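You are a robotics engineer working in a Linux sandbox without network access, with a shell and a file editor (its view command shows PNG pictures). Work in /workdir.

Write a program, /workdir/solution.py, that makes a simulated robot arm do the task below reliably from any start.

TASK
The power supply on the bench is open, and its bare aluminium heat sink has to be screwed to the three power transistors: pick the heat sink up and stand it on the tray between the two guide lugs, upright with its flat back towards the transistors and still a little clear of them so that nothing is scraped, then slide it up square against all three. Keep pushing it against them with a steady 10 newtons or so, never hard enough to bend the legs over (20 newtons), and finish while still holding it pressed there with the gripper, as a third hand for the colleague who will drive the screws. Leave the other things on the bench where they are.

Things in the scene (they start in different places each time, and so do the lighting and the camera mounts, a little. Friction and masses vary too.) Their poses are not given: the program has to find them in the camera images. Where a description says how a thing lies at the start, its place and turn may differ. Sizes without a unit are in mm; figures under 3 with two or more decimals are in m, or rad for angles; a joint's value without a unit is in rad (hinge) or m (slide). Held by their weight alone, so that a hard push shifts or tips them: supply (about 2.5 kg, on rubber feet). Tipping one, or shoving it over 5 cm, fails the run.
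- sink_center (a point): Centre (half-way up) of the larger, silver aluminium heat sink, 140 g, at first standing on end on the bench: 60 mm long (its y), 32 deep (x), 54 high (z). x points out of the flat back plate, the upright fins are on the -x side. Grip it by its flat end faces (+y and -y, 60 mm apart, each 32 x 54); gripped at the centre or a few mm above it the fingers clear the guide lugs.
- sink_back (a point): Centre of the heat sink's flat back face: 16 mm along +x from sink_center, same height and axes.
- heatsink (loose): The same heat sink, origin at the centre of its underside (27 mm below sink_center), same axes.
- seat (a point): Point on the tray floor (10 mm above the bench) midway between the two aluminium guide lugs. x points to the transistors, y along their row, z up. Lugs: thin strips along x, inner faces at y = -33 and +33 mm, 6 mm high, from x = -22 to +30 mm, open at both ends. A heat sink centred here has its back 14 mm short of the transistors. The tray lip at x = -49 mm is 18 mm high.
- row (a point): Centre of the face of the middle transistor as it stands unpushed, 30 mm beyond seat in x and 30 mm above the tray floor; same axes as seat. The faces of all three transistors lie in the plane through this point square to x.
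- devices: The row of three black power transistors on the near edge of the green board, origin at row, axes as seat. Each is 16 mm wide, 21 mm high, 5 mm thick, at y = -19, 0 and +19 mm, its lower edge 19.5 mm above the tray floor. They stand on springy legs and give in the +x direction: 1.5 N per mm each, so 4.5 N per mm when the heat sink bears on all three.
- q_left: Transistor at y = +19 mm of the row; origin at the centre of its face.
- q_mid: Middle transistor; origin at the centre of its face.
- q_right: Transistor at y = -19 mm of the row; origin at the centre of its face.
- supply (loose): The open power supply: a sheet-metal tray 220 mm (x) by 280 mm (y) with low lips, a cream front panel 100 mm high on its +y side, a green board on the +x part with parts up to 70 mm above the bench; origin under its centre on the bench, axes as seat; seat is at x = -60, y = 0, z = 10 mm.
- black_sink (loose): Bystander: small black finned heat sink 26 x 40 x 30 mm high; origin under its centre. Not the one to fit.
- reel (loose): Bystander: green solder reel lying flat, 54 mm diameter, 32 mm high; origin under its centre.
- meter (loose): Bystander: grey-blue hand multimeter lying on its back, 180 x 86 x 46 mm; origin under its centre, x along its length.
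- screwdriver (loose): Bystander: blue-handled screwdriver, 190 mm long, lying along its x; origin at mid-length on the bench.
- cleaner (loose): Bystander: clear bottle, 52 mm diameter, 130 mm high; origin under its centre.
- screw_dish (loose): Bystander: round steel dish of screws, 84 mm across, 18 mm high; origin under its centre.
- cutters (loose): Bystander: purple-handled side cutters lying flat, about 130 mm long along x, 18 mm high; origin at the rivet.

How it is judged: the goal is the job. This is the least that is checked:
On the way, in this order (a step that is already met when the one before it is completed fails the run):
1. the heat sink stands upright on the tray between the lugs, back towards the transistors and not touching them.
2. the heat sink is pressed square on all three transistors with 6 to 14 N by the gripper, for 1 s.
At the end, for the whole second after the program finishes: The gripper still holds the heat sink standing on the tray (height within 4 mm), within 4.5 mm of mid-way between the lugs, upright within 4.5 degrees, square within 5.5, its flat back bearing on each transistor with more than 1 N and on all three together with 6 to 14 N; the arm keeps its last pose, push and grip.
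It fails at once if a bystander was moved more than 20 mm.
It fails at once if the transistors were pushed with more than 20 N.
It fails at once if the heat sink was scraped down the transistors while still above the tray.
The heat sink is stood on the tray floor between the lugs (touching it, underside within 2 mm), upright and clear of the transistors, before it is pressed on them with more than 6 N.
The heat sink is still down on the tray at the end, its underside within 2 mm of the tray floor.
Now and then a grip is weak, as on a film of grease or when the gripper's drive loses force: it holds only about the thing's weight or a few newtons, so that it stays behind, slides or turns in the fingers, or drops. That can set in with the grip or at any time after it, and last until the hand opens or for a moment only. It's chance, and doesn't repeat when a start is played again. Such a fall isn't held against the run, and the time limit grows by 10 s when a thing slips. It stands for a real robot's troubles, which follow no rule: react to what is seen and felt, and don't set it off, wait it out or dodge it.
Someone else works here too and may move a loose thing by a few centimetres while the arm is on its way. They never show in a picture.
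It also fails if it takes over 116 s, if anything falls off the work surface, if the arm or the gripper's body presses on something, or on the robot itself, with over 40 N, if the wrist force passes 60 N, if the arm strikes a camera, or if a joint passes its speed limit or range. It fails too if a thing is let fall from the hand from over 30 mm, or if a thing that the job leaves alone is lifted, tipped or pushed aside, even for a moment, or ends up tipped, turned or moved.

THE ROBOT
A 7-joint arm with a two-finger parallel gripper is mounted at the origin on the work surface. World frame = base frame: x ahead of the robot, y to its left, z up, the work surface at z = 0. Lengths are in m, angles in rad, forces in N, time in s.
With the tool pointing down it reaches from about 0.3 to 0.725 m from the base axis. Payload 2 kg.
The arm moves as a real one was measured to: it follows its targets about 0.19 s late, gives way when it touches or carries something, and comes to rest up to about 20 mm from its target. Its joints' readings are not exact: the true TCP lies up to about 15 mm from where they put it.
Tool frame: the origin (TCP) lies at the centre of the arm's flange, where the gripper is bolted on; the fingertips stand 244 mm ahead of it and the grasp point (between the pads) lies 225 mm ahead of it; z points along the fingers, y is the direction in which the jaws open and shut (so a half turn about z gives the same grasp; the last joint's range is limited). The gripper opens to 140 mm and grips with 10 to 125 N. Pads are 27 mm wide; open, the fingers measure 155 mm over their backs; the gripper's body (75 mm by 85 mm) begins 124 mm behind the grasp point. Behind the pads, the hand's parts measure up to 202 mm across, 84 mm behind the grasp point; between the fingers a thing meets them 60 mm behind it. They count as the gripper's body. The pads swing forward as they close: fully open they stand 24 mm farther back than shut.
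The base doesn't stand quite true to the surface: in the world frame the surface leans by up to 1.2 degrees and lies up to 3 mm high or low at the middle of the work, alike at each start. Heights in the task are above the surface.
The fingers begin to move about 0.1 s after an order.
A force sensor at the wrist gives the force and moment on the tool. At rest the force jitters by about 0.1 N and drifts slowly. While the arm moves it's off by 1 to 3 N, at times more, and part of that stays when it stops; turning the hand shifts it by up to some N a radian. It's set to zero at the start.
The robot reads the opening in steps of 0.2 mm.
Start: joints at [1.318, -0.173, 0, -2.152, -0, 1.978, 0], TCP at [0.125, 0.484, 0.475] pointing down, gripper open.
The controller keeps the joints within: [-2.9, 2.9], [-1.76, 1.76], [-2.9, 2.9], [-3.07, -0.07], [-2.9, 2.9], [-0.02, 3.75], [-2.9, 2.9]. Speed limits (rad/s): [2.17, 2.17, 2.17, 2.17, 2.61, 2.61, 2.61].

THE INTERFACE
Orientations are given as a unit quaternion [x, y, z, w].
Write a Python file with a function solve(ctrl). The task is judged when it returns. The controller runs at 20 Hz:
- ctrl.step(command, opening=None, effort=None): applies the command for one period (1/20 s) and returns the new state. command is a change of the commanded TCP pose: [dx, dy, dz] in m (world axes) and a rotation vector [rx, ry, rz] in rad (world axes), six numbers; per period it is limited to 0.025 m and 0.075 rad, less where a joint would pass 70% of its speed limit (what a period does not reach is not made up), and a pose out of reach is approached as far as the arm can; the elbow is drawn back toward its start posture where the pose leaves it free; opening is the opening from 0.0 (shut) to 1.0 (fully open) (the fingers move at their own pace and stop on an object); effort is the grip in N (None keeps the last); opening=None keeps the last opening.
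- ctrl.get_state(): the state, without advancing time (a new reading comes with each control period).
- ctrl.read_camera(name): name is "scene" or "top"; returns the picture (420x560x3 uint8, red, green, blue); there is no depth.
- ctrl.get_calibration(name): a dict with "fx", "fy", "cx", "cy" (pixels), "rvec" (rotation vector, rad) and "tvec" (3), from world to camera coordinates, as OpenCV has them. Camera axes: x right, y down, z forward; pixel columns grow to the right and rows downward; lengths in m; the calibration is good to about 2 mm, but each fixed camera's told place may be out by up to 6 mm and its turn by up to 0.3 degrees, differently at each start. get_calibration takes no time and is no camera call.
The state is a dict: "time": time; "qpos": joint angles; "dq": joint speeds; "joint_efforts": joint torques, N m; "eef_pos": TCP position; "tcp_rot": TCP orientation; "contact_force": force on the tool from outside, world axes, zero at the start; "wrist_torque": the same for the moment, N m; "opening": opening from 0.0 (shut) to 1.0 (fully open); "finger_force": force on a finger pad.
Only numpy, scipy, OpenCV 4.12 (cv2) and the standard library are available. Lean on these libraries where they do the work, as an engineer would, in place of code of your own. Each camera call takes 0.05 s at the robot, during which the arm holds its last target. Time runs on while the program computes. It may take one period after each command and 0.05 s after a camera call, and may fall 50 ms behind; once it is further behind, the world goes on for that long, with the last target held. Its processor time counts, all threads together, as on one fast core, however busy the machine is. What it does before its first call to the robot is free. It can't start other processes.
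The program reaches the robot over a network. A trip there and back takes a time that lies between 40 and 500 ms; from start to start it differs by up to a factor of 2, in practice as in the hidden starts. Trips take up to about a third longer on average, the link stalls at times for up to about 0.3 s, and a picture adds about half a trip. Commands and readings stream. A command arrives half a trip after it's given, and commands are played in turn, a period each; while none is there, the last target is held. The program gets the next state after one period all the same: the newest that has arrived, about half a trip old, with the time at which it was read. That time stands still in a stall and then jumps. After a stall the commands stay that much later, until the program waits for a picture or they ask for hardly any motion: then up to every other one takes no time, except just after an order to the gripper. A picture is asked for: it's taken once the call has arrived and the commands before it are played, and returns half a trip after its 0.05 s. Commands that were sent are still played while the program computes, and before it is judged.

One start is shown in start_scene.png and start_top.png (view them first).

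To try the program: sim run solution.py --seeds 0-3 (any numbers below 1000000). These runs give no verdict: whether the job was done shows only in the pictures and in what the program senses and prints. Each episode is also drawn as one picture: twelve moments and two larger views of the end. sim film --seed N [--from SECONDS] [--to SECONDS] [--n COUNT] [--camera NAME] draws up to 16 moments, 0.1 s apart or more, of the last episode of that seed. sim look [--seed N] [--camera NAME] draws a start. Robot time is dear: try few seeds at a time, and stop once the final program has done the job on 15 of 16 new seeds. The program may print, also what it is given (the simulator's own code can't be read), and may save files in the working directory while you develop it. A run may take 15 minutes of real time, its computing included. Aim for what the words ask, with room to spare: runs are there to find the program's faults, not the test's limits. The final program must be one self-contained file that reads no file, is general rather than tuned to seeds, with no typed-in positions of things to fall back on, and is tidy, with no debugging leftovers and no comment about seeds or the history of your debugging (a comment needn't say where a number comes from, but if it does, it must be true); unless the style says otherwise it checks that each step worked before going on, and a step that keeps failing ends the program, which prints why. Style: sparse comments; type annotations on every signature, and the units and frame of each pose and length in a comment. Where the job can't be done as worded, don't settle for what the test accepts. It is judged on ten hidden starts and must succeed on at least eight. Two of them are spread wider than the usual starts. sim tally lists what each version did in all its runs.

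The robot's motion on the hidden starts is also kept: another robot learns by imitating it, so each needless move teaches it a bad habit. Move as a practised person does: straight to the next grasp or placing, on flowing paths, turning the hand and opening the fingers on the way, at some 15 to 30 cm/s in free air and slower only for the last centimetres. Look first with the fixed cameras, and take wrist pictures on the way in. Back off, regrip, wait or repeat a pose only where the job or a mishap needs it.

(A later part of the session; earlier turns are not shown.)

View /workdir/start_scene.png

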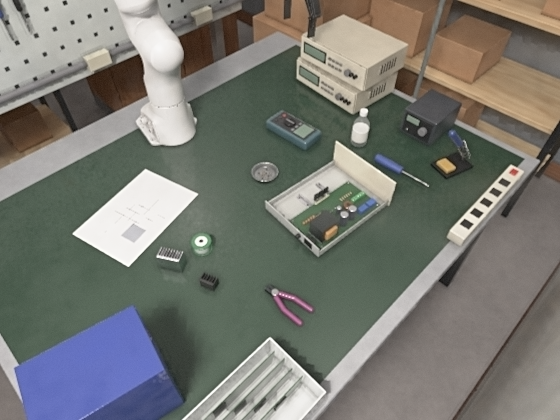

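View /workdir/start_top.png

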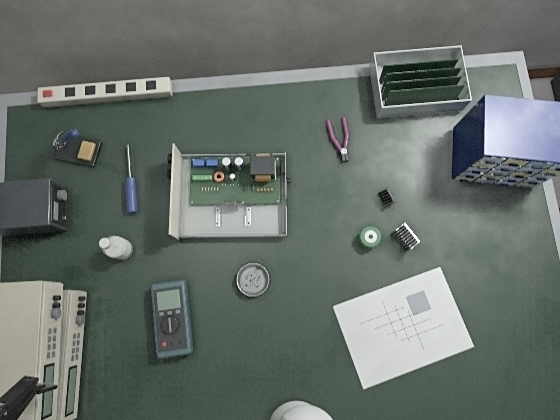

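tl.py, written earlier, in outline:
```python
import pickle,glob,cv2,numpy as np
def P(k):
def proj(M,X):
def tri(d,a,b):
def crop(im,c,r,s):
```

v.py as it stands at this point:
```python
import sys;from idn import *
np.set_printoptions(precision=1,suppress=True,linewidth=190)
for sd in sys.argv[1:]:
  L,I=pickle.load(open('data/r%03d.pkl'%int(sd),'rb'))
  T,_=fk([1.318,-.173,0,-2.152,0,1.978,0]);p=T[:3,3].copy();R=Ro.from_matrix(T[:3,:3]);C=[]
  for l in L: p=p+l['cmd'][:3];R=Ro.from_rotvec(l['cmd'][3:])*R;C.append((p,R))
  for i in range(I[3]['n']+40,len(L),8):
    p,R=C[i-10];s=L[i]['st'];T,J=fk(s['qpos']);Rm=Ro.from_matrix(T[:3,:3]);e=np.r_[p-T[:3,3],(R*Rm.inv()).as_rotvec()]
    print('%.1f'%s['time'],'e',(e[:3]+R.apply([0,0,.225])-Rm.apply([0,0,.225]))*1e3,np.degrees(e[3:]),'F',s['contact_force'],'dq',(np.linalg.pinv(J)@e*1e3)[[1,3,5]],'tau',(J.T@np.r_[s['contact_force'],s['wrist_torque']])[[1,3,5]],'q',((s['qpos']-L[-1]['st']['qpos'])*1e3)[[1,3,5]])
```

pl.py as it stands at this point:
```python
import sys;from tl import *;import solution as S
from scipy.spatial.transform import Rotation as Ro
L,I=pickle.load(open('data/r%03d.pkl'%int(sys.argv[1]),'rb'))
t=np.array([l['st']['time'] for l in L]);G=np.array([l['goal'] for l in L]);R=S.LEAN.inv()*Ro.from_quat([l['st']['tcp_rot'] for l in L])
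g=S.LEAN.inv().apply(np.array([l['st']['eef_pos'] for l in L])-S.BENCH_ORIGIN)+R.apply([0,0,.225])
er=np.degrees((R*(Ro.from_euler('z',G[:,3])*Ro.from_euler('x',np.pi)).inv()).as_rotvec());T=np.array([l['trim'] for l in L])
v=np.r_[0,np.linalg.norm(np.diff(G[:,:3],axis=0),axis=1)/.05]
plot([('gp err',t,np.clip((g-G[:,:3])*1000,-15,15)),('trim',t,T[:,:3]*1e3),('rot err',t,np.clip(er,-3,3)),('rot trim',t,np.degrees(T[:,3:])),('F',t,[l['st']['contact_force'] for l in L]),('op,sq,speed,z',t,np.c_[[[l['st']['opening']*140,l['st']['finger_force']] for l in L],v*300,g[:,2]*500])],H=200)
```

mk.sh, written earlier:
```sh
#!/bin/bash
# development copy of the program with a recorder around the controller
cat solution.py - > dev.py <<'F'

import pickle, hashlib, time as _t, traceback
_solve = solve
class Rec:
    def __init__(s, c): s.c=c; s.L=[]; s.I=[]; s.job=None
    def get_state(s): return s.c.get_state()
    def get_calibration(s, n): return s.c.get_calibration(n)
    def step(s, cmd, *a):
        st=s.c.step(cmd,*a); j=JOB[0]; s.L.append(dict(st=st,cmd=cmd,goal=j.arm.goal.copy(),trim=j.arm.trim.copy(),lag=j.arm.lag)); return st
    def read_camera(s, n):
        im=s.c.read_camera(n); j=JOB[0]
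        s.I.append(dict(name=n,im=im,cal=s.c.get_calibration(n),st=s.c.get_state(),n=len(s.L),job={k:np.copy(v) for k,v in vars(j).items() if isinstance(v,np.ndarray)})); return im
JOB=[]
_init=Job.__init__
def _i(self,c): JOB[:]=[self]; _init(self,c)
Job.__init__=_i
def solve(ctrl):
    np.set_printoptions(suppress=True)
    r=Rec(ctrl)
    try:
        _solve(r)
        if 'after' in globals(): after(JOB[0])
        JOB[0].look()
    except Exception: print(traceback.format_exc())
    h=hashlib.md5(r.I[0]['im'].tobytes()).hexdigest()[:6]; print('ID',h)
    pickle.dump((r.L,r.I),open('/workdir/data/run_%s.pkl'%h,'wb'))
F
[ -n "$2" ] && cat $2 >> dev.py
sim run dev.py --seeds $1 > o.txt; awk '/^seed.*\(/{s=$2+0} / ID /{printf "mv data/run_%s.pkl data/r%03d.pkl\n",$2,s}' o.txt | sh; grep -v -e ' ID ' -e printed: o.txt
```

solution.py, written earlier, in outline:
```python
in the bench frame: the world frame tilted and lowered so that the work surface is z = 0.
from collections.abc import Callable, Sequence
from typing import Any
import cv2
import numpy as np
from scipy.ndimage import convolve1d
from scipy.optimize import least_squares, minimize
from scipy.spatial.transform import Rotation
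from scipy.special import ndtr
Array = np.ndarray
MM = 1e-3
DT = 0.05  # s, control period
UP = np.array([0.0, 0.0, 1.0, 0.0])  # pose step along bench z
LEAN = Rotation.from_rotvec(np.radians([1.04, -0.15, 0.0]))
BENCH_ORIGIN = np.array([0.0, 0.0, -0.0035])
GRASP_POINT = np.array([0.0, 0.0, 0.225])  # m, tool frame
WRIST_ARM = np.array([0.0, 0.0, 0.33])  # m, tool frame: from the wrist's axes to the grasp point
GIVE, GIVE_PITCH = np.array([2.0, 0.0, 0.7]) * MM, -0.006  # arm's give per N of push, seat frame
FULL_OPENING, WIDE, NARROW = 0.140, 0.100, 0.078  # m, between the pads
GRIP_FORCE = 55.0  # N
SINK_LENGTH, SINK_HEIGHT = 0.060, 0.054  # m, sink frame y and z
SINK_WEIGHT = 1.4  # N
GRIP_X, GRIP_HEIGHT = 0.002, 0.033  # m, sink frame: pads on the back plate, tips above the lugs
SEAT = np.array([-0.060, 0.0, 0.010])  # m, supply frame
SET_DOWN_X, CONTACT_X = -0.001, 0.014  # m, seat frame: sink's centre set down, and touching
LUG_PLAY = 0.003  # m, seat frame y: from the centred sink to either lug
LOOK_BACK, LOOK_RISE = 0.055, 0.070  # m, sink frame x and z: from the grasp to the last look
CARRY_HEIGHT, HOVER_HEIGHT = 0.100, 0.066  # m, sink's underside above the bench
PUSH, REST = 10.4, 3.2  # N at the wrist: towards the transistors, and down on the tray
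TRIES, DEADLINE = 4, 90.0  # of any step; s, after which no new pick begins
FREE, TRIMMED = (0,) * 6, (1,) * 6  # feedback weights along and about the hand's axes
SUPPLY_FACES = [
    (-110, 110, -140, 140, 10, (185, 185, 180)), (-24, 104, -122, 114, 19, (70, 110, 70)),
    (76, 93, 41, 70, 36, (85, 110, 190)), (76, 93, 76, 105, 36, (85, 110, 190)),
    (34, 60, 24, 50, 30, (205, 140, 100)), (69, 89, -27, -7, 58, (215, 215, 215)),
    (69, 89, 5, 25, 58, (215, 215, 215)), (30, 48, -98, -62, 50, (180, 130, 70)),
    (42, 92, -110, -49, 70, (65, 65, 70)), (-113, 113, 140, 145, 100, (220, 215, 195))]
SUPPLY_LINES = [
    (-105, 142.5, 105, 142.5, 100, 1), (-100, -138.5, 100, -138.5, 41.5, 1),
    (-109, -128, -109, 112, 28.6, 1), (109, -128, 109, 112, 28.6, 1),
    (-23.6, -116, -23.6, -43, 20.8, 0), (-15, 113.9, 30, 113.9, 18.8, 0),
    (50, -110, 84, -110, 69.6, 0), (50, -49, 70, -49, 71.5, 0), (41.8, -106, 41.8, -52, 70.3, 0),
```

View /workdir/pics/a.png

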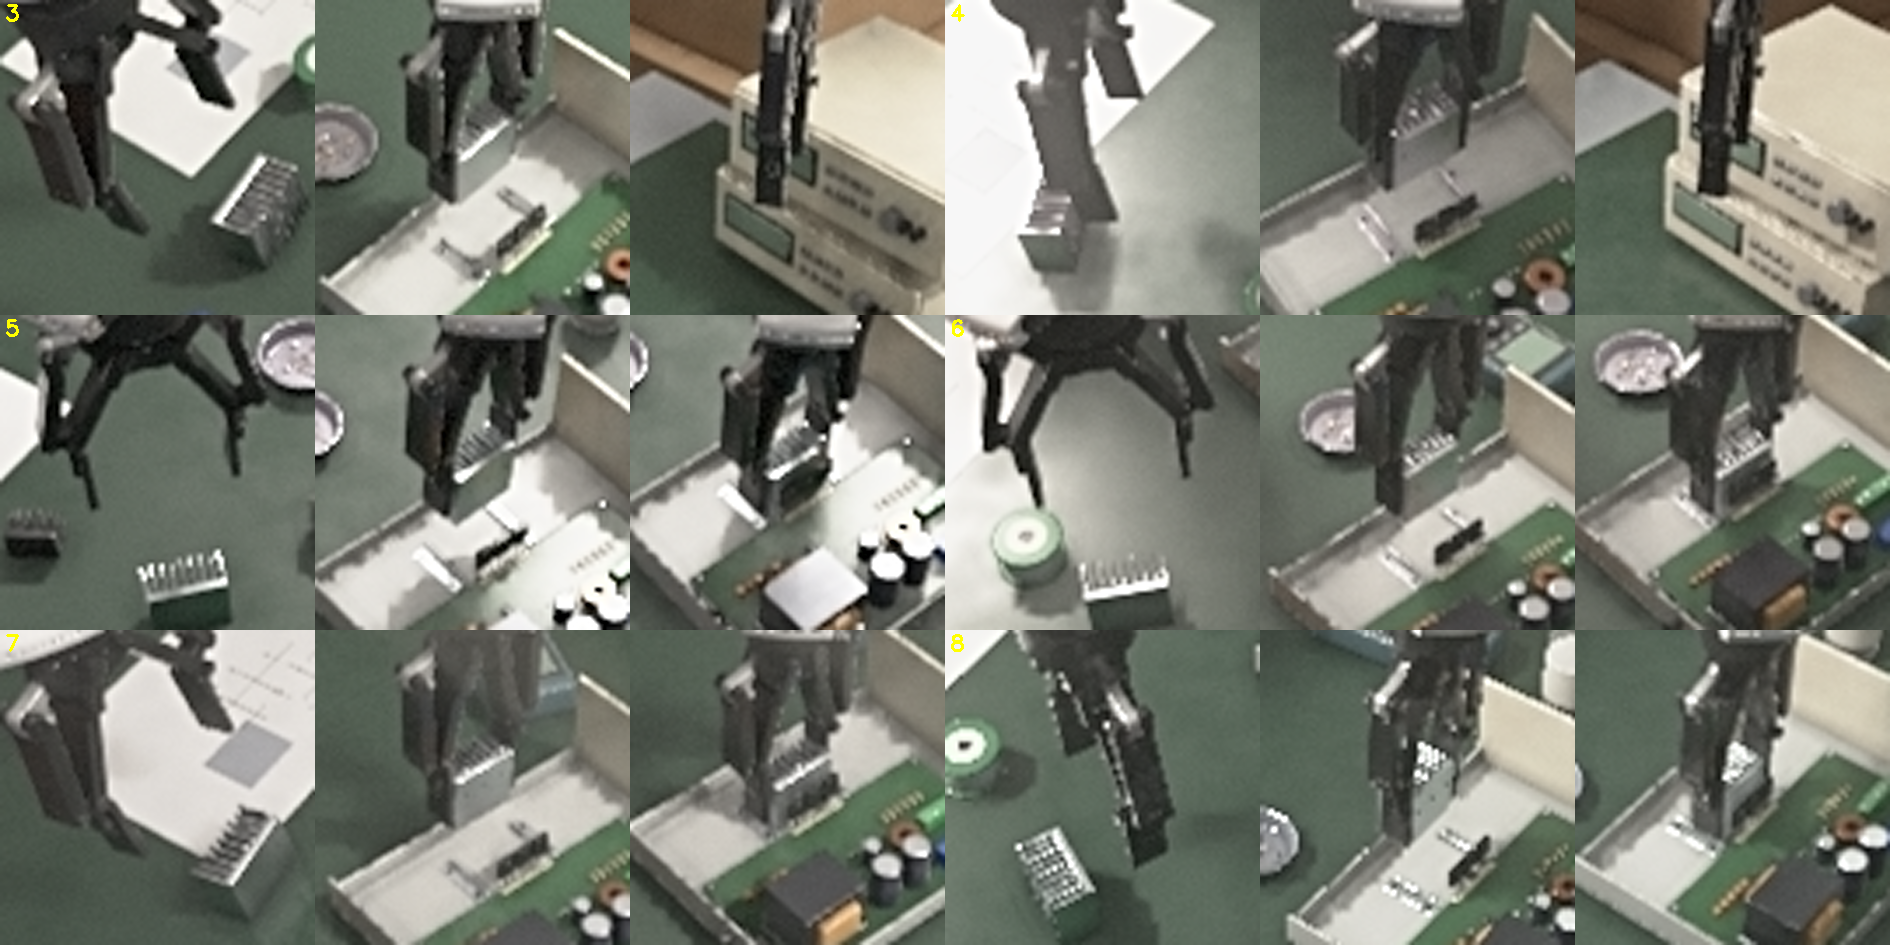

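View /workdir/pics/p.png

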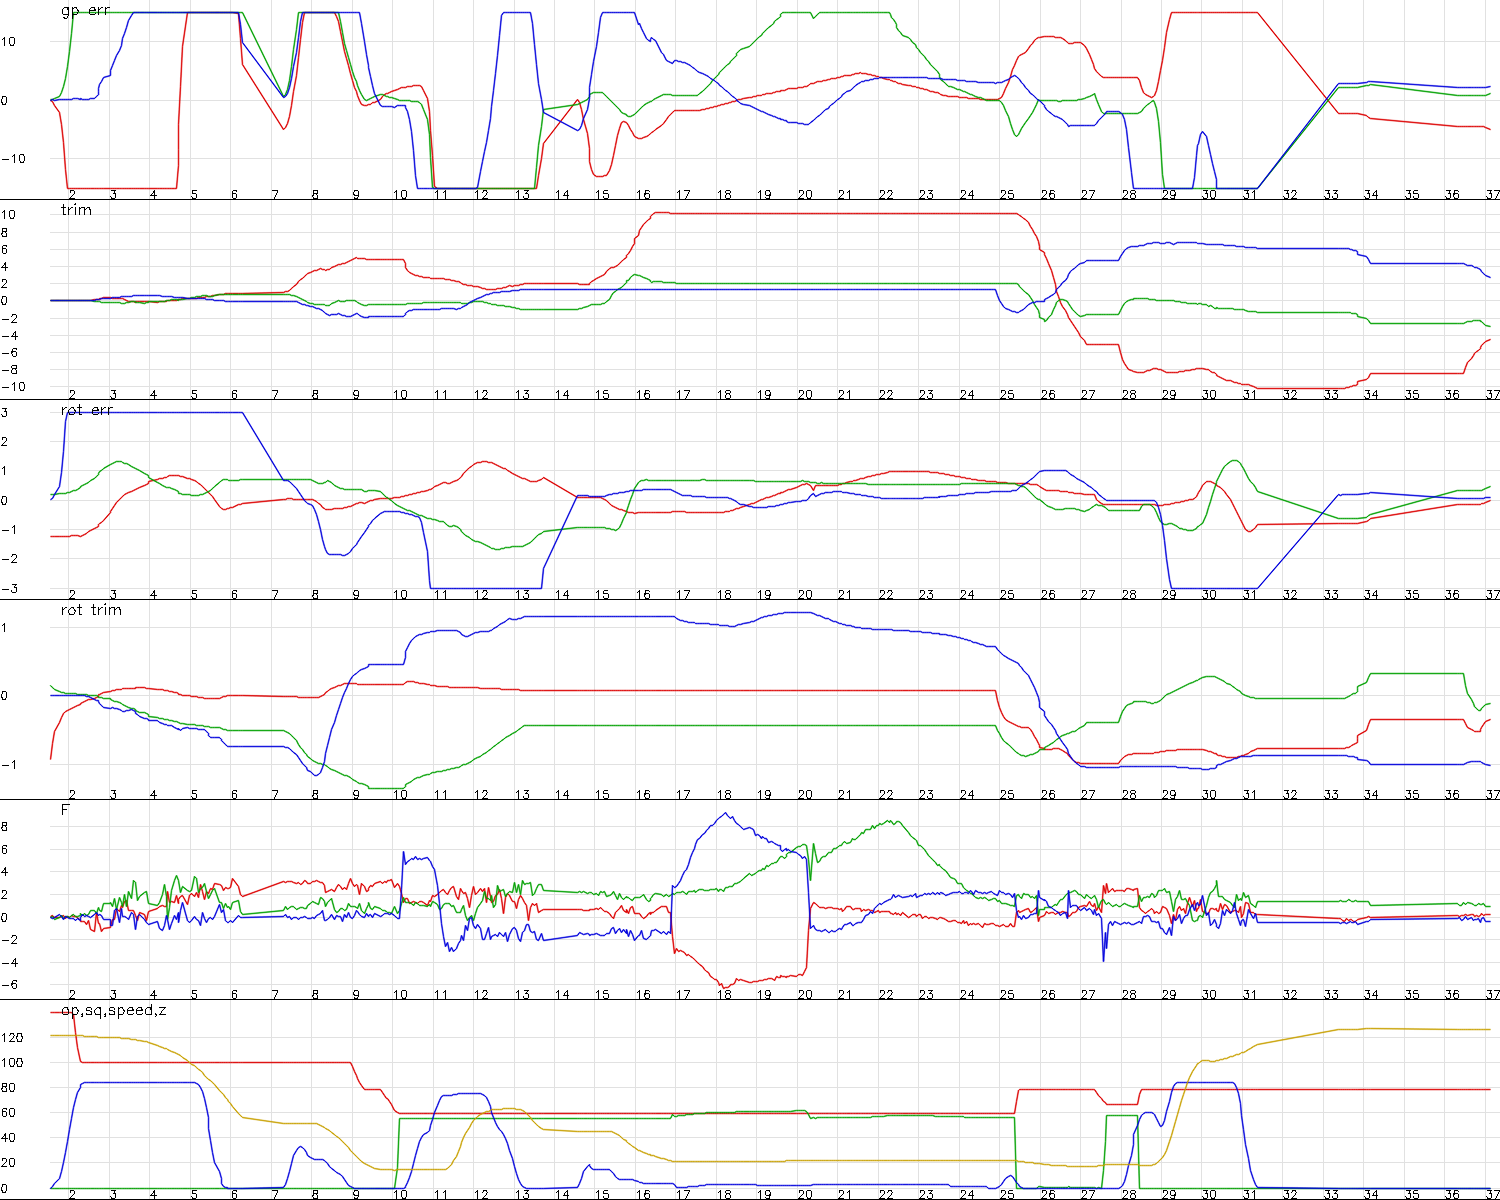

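```bash
cd /workdir; cat > cal.py <<'E'
def _solve(ctrl):
    cv2.setNumThreads(1);j=Job(ctrl);j.survey();arm=j.arm;arm.set_jaws(0.06)
    def touch(p,z,tag):
        p=p.copy();p[2]=.12;arm.move(arc(arm.goal,p,.3));p[2]=z+.04;arm.move([(p,.1)]);arm.hold(.8,TRIMMED);f=arm.force[2]
        while arm.force[2]-f<2 and arm.goal[2]>z-.02: arm.step(arm.goal-UP*.0005,(1,1,0,0,0,0))
        tip=arm.point[2]-.0159;v=j.look();sc,e=find_hand(v,arm.point,arm.turn,arm.width)
        ray=arm.point-v.eye;ray/=np.linalg.norm(ray);ez=z-tip;e3=e+ray*(ez-e[2])/ray[2];b=np.arctan2(p[1],p[0])
        print(tag,p.round(2),round(sc,2),(e*1e3).round(1),'e',(e3*1e3).round(1),'rtz',(e3@rot_z(b)*1e3).round(1))
        p[2]=.16;arm.move([(p,.2)])
    touch(shifted(j.seat(),-.012,-.0)*[1,1,1,1]+0,.010,'tray') if 0 else None
    arm.set_jaws(0.04)
    def tip_fix(): pass
    touch(shifted(j.seat(),-.008),.010,'tray')
    touch(np.array([.29,-.36,0,-.6]),0,'paper')
E
sed -i 's/tip=arm.point\[2\]-.0159/tip=arm.point[2]-.0179/; /if 0 else None/d; /tip_fix/d' cal.py; mkdir -p data/old; cp data/r0* data/old/; ./mk.sh 30-32 cal.py; mv data/r03[0-2].pkl data/old/
cat > v.py <<'E'
from tl import *;import solution as S
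from scipy.spatial.transform import Rotation as Ro
np.set_printoptions(precision=1,suppress=True,linewidth=170)
for f in sorted(glob.glob('data/s0*'))[:14]:
    d=pickle.load(open(f,'rb'));s=d['state'];R=S.LEAN.inv()*Ro.from_quat(s['tcp_rot']);p=S.LEAN.inv().apply(s['eef_pos']-S.BENCH_ORIGIN)+R.apply(S.GRASP_POINT);A=0;b=0;o=[]
    for c in('top','scene'):
        v=S.View(d[c],d[c+'_cal'],np.zeros(3));sc,e=S.find_hand(v,p,R,.14);r=p-v.eye;r/=np.linalg.norm(r);A=A+np.eye(3)-np.outer(r,r);b=b+e;o+=[round(sc,2),e*1e3]
    print(*o,np.linalg.solve(A,b)@S.rot_z(1.318)*1e3)
E
python3 v.py
```

```text
seed 30: ran (22.81 s, 0.18 s of it while the program computed)
  peaks (forces smoothed over 0.04 s; joint_speed as a share of its limit): {'wrist_N': 12.39, 'joint_speed': 0.22}
    survey 0.81 1.0 [0.5408 0.1848 0.     0.0422] [ 0.3742 -0.3172  0.      2.0994] 0.74
    tray [0.47 0.18 0.05 0.04] 0.45 [-7.7 -3.4  2.2] e [-14.2   4.8  -8.1] rtz [-11.5   9.6  -8.1]
    paper [ 0.29 -0.36  0.04 -0.6 ] 0.51 [-1.7  9.2  3.3] e [-12.3  11.7  -9.5] rtz [-16.8  -2.2  -9.5]
seed 31: ran (22.32 s, 0.29 s of it while the program computed)
  peaks (forces smoothed over 0.04 s; joint_speed as a share of its limit): {'wrist_N': 10.18, 'joint_speed': 0.22}; upsets: ['heatsink was moved 18 mm at 12.4 s']
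    survey 0.94 1.0 [ 0.5872  0.0055  0.     -0.0133] [ 0.3908 -0.3052  0.      1.4313] 0.7
    tray [ 0.52  0.01  0.05 -0.01] 0.44 [-1.9  1.2  1.8] e [-11.2  10.5 -13.9] rtz [-11.1  10.7 -13.9]
    paper [ 0.29 -0.36  0.04 -0.6 ] 0.48 [0.8 6.5 0.6] e [-7.6  8.4 -9.4] rtz [-11.3  -0.6  -9.4]
seed 32: ran (21.21 s, 0.22 s of it while the program computed)
  peaks (forces smoothed over 0.04 s; joint_speed as a share of its limit): {'wrist_N': 11.23, 'joint_speed': 0.22}
    survey 1.0 0.94 [ 0.5515  0.2209  0.     -0.095 ] [ 0.5232 -0.2734  0.      3.0021] 0.76
    tray [ 0.48  0.23  0.05 -0.1 ] 0.55 [-7.6 -0.7  4.4] e [-19.1  13.7 -13.1] rtz [-11.4  20.6 -13.1]
    paper [ 0.29 -0.36  0.04 -0.6 ] 0.56 [-2.  11.   3.7] e [-13.2  13.3  -9.5] rtz [-18.7  -1.9  -9.5]
seed 30 drawn, picture: /workdir/pics/film_41_30.png
seed 31 drawn, picture: /workdir/pics/film_41_31.png
seed 32 drawn, picture: /workdir/pics/film_41_32.png
3 run
0.29 [ 1.7  0.4 -0. ] 0.33 [-12.7   3.9  22.1] [-17.5 -13.6  39.3]
0.33 [-6.9  2.7  2.4] 0.45 [-3.2 -4.3 -2.1] [ 3.  10.5 -7. ]
0.34 [ 1.6  0.1 -0.2] 0.25 [-6.1  0.2  8.5] [-7.4 -5.5 15.6]
0.28 [-7.1 -0.7  0.8] 0.13 [-22.7 -15.6   8.2] [-19.3   4.5  17.2]
0.37 [-5.6 -2.2 -0.3] 0.36 [-7.3 -2.2  6.7] [-7.6  1.9  9.6]
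0.33 [-3.  -2.5 -0.8] 0.34 [-7.7 -5.8  1.8] [-7.9  1.5  4.6]
0.29 [-9.3 -3.5 -0.1] 0.38 [-4.6 -3.9  0.4] [-3.3  8.4 -2.5]
0.31 [-10.8  -3.8  -0.4] 0.24 [-3.5 -2.   1.7] [-2.5  8.8 -2. ]
0.3 [-2.3 -3.  -1.1] 0.51 [  3.1  -3.9 -10. ] [  2.9   5.7 -15.5]
0.3 [ 4.   1.  -0.1] 0.34 [-6.7 -2.4  5.6] [-7.7 -6.2 13.2]
0.36 [-3.7 -1.7 -0.2] 0.37 [0.5 0.7 0.3] [ 0.3  2.8 -1.7]
0.43 [-12.8  -0.8   1.6] 0.48 [-8.8 -8.7 -0.7] [-3.  14.6 -5.6]
0.32 [-3.8  0.5  0.9] 0.45 [ 1.3 -5.5 -9.3] [  5.2   9.4 -16.7]
0.29 [-1.1  2.1  1.2] 0.28 [-7.  -2.2  6.1] [-5.1 -0.4 10.3]
```

```bash
cd /workdir; cat > v.py <<'E'
from tl import *;import solution as S
from scipy.spatial.transform import Rotation as Ro
np.set_printoptions(precision=1,suppress=True,linewidth=170)
def st(s):
    R=S.LEAN.inv()*Ro.from_quat(s['tcp_rot']);return S.LEAN.inv().apply(s['eef_pos']-S.BENCH_ORIGIN)+R.apply(S.GRASP_POINT),R
B=np.array([-.011,.008,-.0085])
for sd,c,zf in((5,-.8,-.2),(6,-2.2,-1.7),(7,-3.9,-.1),(8,1.5,-1.7)):
    L,I=pickle.load(open('data/r%03d.pkl'%sd,'rb'));J=I[-1]['job'];seat=S.shifted(J['supply'],*S.SEAT)
    for d in I[3:]:
        v=S.View(d['im'],d['cal'],J['scene_shift']);p,R=st(d['st']);foot=S.to_frame(seat,p+J['held'][:3]);true=foot*1e3-[0,c,zf]
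        ray=p-v.eye;ray/=np.linalg.norm(ray)
        sc,a,e=max((lambda r:(r[0],a,r[1]))(S.find_hand(v,p+B,Ro.from_rotvec(ray*np.radians(a))*R,d['st']['opening']*.14)) for a in np.arange(-4,4.1,.5))
        s0,e=S.find_hand(v,p+B,R,d['st']['opening']*.14)
        h=p+B+e-ray*e[2]/ray[2];g=S.shifted(seat,*(true*1e-3));g[3]=R.as_euler('ZYX')[0];s2,k=S.match_sink(v,g,.0075)
        print(sd,'true',true,'hand %.2f rot %.1f'%(s0,a),S.to_frame(seat,h)*1e3-true,'sink %.2f'%s2,S.to_frame(seat,k[:3])*1e3-true,np.degrees(R.as_euler('ZYX')), 'sup',(S.fit_supply(v,J['supply'])[1]-J['supply'])*1e3)
E
python3 v.py
```

```text
5 true [-7.  -2.2 54.5] hand 0.53 rot -1.0 [-6.8  3.7 24.7] sink 0.44 [0.1 1.4 0. ] [  -5.     0.7 -179.4] sup [ 0.  -0.1  0.   0.5]
5 true [17.8  0.4  0.4] hand 0.49 rot 1.0 [-7.3  1.9 24.7] sink 0.44 [-2.1 -6.3  0. ] [ -6.4  -0.6 179.8] sup [ 0.3 -0.1  0.   0. ]
5 true [13.  -3.3 -0.1] hand 0.47 rot -1.5 [-7.   3.3 24.7] sink 0.39 [-1.4 -5.9  0. ] [ -7.3  -0.1 179.8] sup [ 0.2 -0.2  0.   1.4]
6 true [-9.4 -9.7 60.1] hand 0.41 rot -3.0 [-5.9  4.8 23.3] sink 0.34 [1.  2.6 0. ] [ -2.4   0.6 179.7] sup [ 0.  -0.1  0.   0. ]
6 true [15.4  2.5  0.4] hand 0.44 rot 0.5 [-5.3  3.3 23.3] sink 0.31 [-1.3  1.8  0. ] [ -3.5  -0.9 179.4] sup [ 0.1 -0.1  0.   0.1]
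6 true [10.5 -3.2 -0.1] hand 0.44 rot 0.5 [-4.6  3.5 23.3] sink 0.36 [-0.1  2.4  0. ] [ -4.4  -0.4 179.5] sup [ 0.1 -0.2  0.  -0. ]
7 true [-20.8 -12.7  58.3] hand 0.29 rot -1.0 [-4.7  3.2 21.8] sink 0.48 [3.  2.3 0. ] [ -8.3   0.2 179.9] sup [-0.   0.   0.   0.4]
7 true [8.2 0.6 0.3] hand 0.43 rot -0.5 [-4.7  2.9 21.8] sink 0.40 [ 6.8  0.8 -0. ] [ -8.6   0.1 179.7] sup [ 0.   0.   0.  -0.5]
7 true [-0.5 -3.2  0.2] hand 0.39 rot -2.0 [-5.1  4.3 21.8] sink 0.33 [ 6.7  1.7 -0. ] [  -7.5    0.9 -179.8] sup [-0.1  0.   0.  -0.2]
8 true [-10.1 -15.1  59.5] hand 0.36 rot -1.5 [-2.6  8.3 26.6] sink 0.13 [ 3.3 -5.2 -0. ] [  9.3   0.6 179.9] sup [ 0.1 -0.2  0.   1.2]
8 true [22.9 -1.9  0.3] hand 0.40 rot 0.0 [-3.7  5.5 26.6] sink 0.13 [-5.3  1.3  0. ] [  8.2  -2.  179.4] sup [-0.1  0.3  0.   0.2]
8 true [14.3 -3.3  0.1] hand 0.43 rot 1.0 [-2.2  4.5 26.6] sink 0.10 [-3.4  1.9  0. ] [  7.4  -1.4 179.1] sup [-0.2 -0.1  0.   0.8]
```

```bash
cd /workdir; cat > v.py <<'E'
from tl import *;import solution as S
np.set_printoptions(precision=1,suppress=True,linewidth=170);T=[]
for sd in(3,4):
    L,I=pickle.load(open('data/r%03d.pkl'%sd,'rb'));J=I[-1]['job'];seat=S.shifted(J['supply'],*S.SEAT)
    for d in I[4:6]:
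        v=S.View(d['im'],d['cal'],J['scene_shift']*(1 if d['name']=='scene' else -1));sc,k=S.find_sink(v,seat,.05,np.pi);print(sd,d['name'],round(sc,2),S.to_frame(seat,k[:3])*1e3,k[3]-seat[3])
        T.append(crop(d['im'],v.project(seat[:3]),35,6))
cv2.imwrite('pics/a.png',np.hstack(T)[:,:,::-1])
for f in sorted(glob.glob('data/s0*'))[:12]:
    d=pickle.load(open(f,'rb'));v=S.View(d['top'],d['top_cal'],np.zeros(3));p=S.search_supply(v,np.array([.6,.1]),.2,np.radians(np.arange(-20,21,5)))[1];print(round(S.find_sink(v,S.shifted(p,*S.SEAT),.04,np.pi)[0],2),end=' ')
E
python3 v.py; python3 pl.py 6
```

View /workdir/pics/a.png

View /workdir/pics/p.png

```text
3 top 0.72 [13.4  2.5  0. ] 0.0
3 scene 0.66 [14.7  3.1  0. ] -0.03
4 top 0.67 [-0.5  1.8  0. ] -0.015000000000000013
4 scene 0.6 [-0.5  2.1  0. ] -0.03
0.26 0.27 0.27 0.29 0.3 0.25 0.26 0.25 0.29 0.26 0.28 0.26
```

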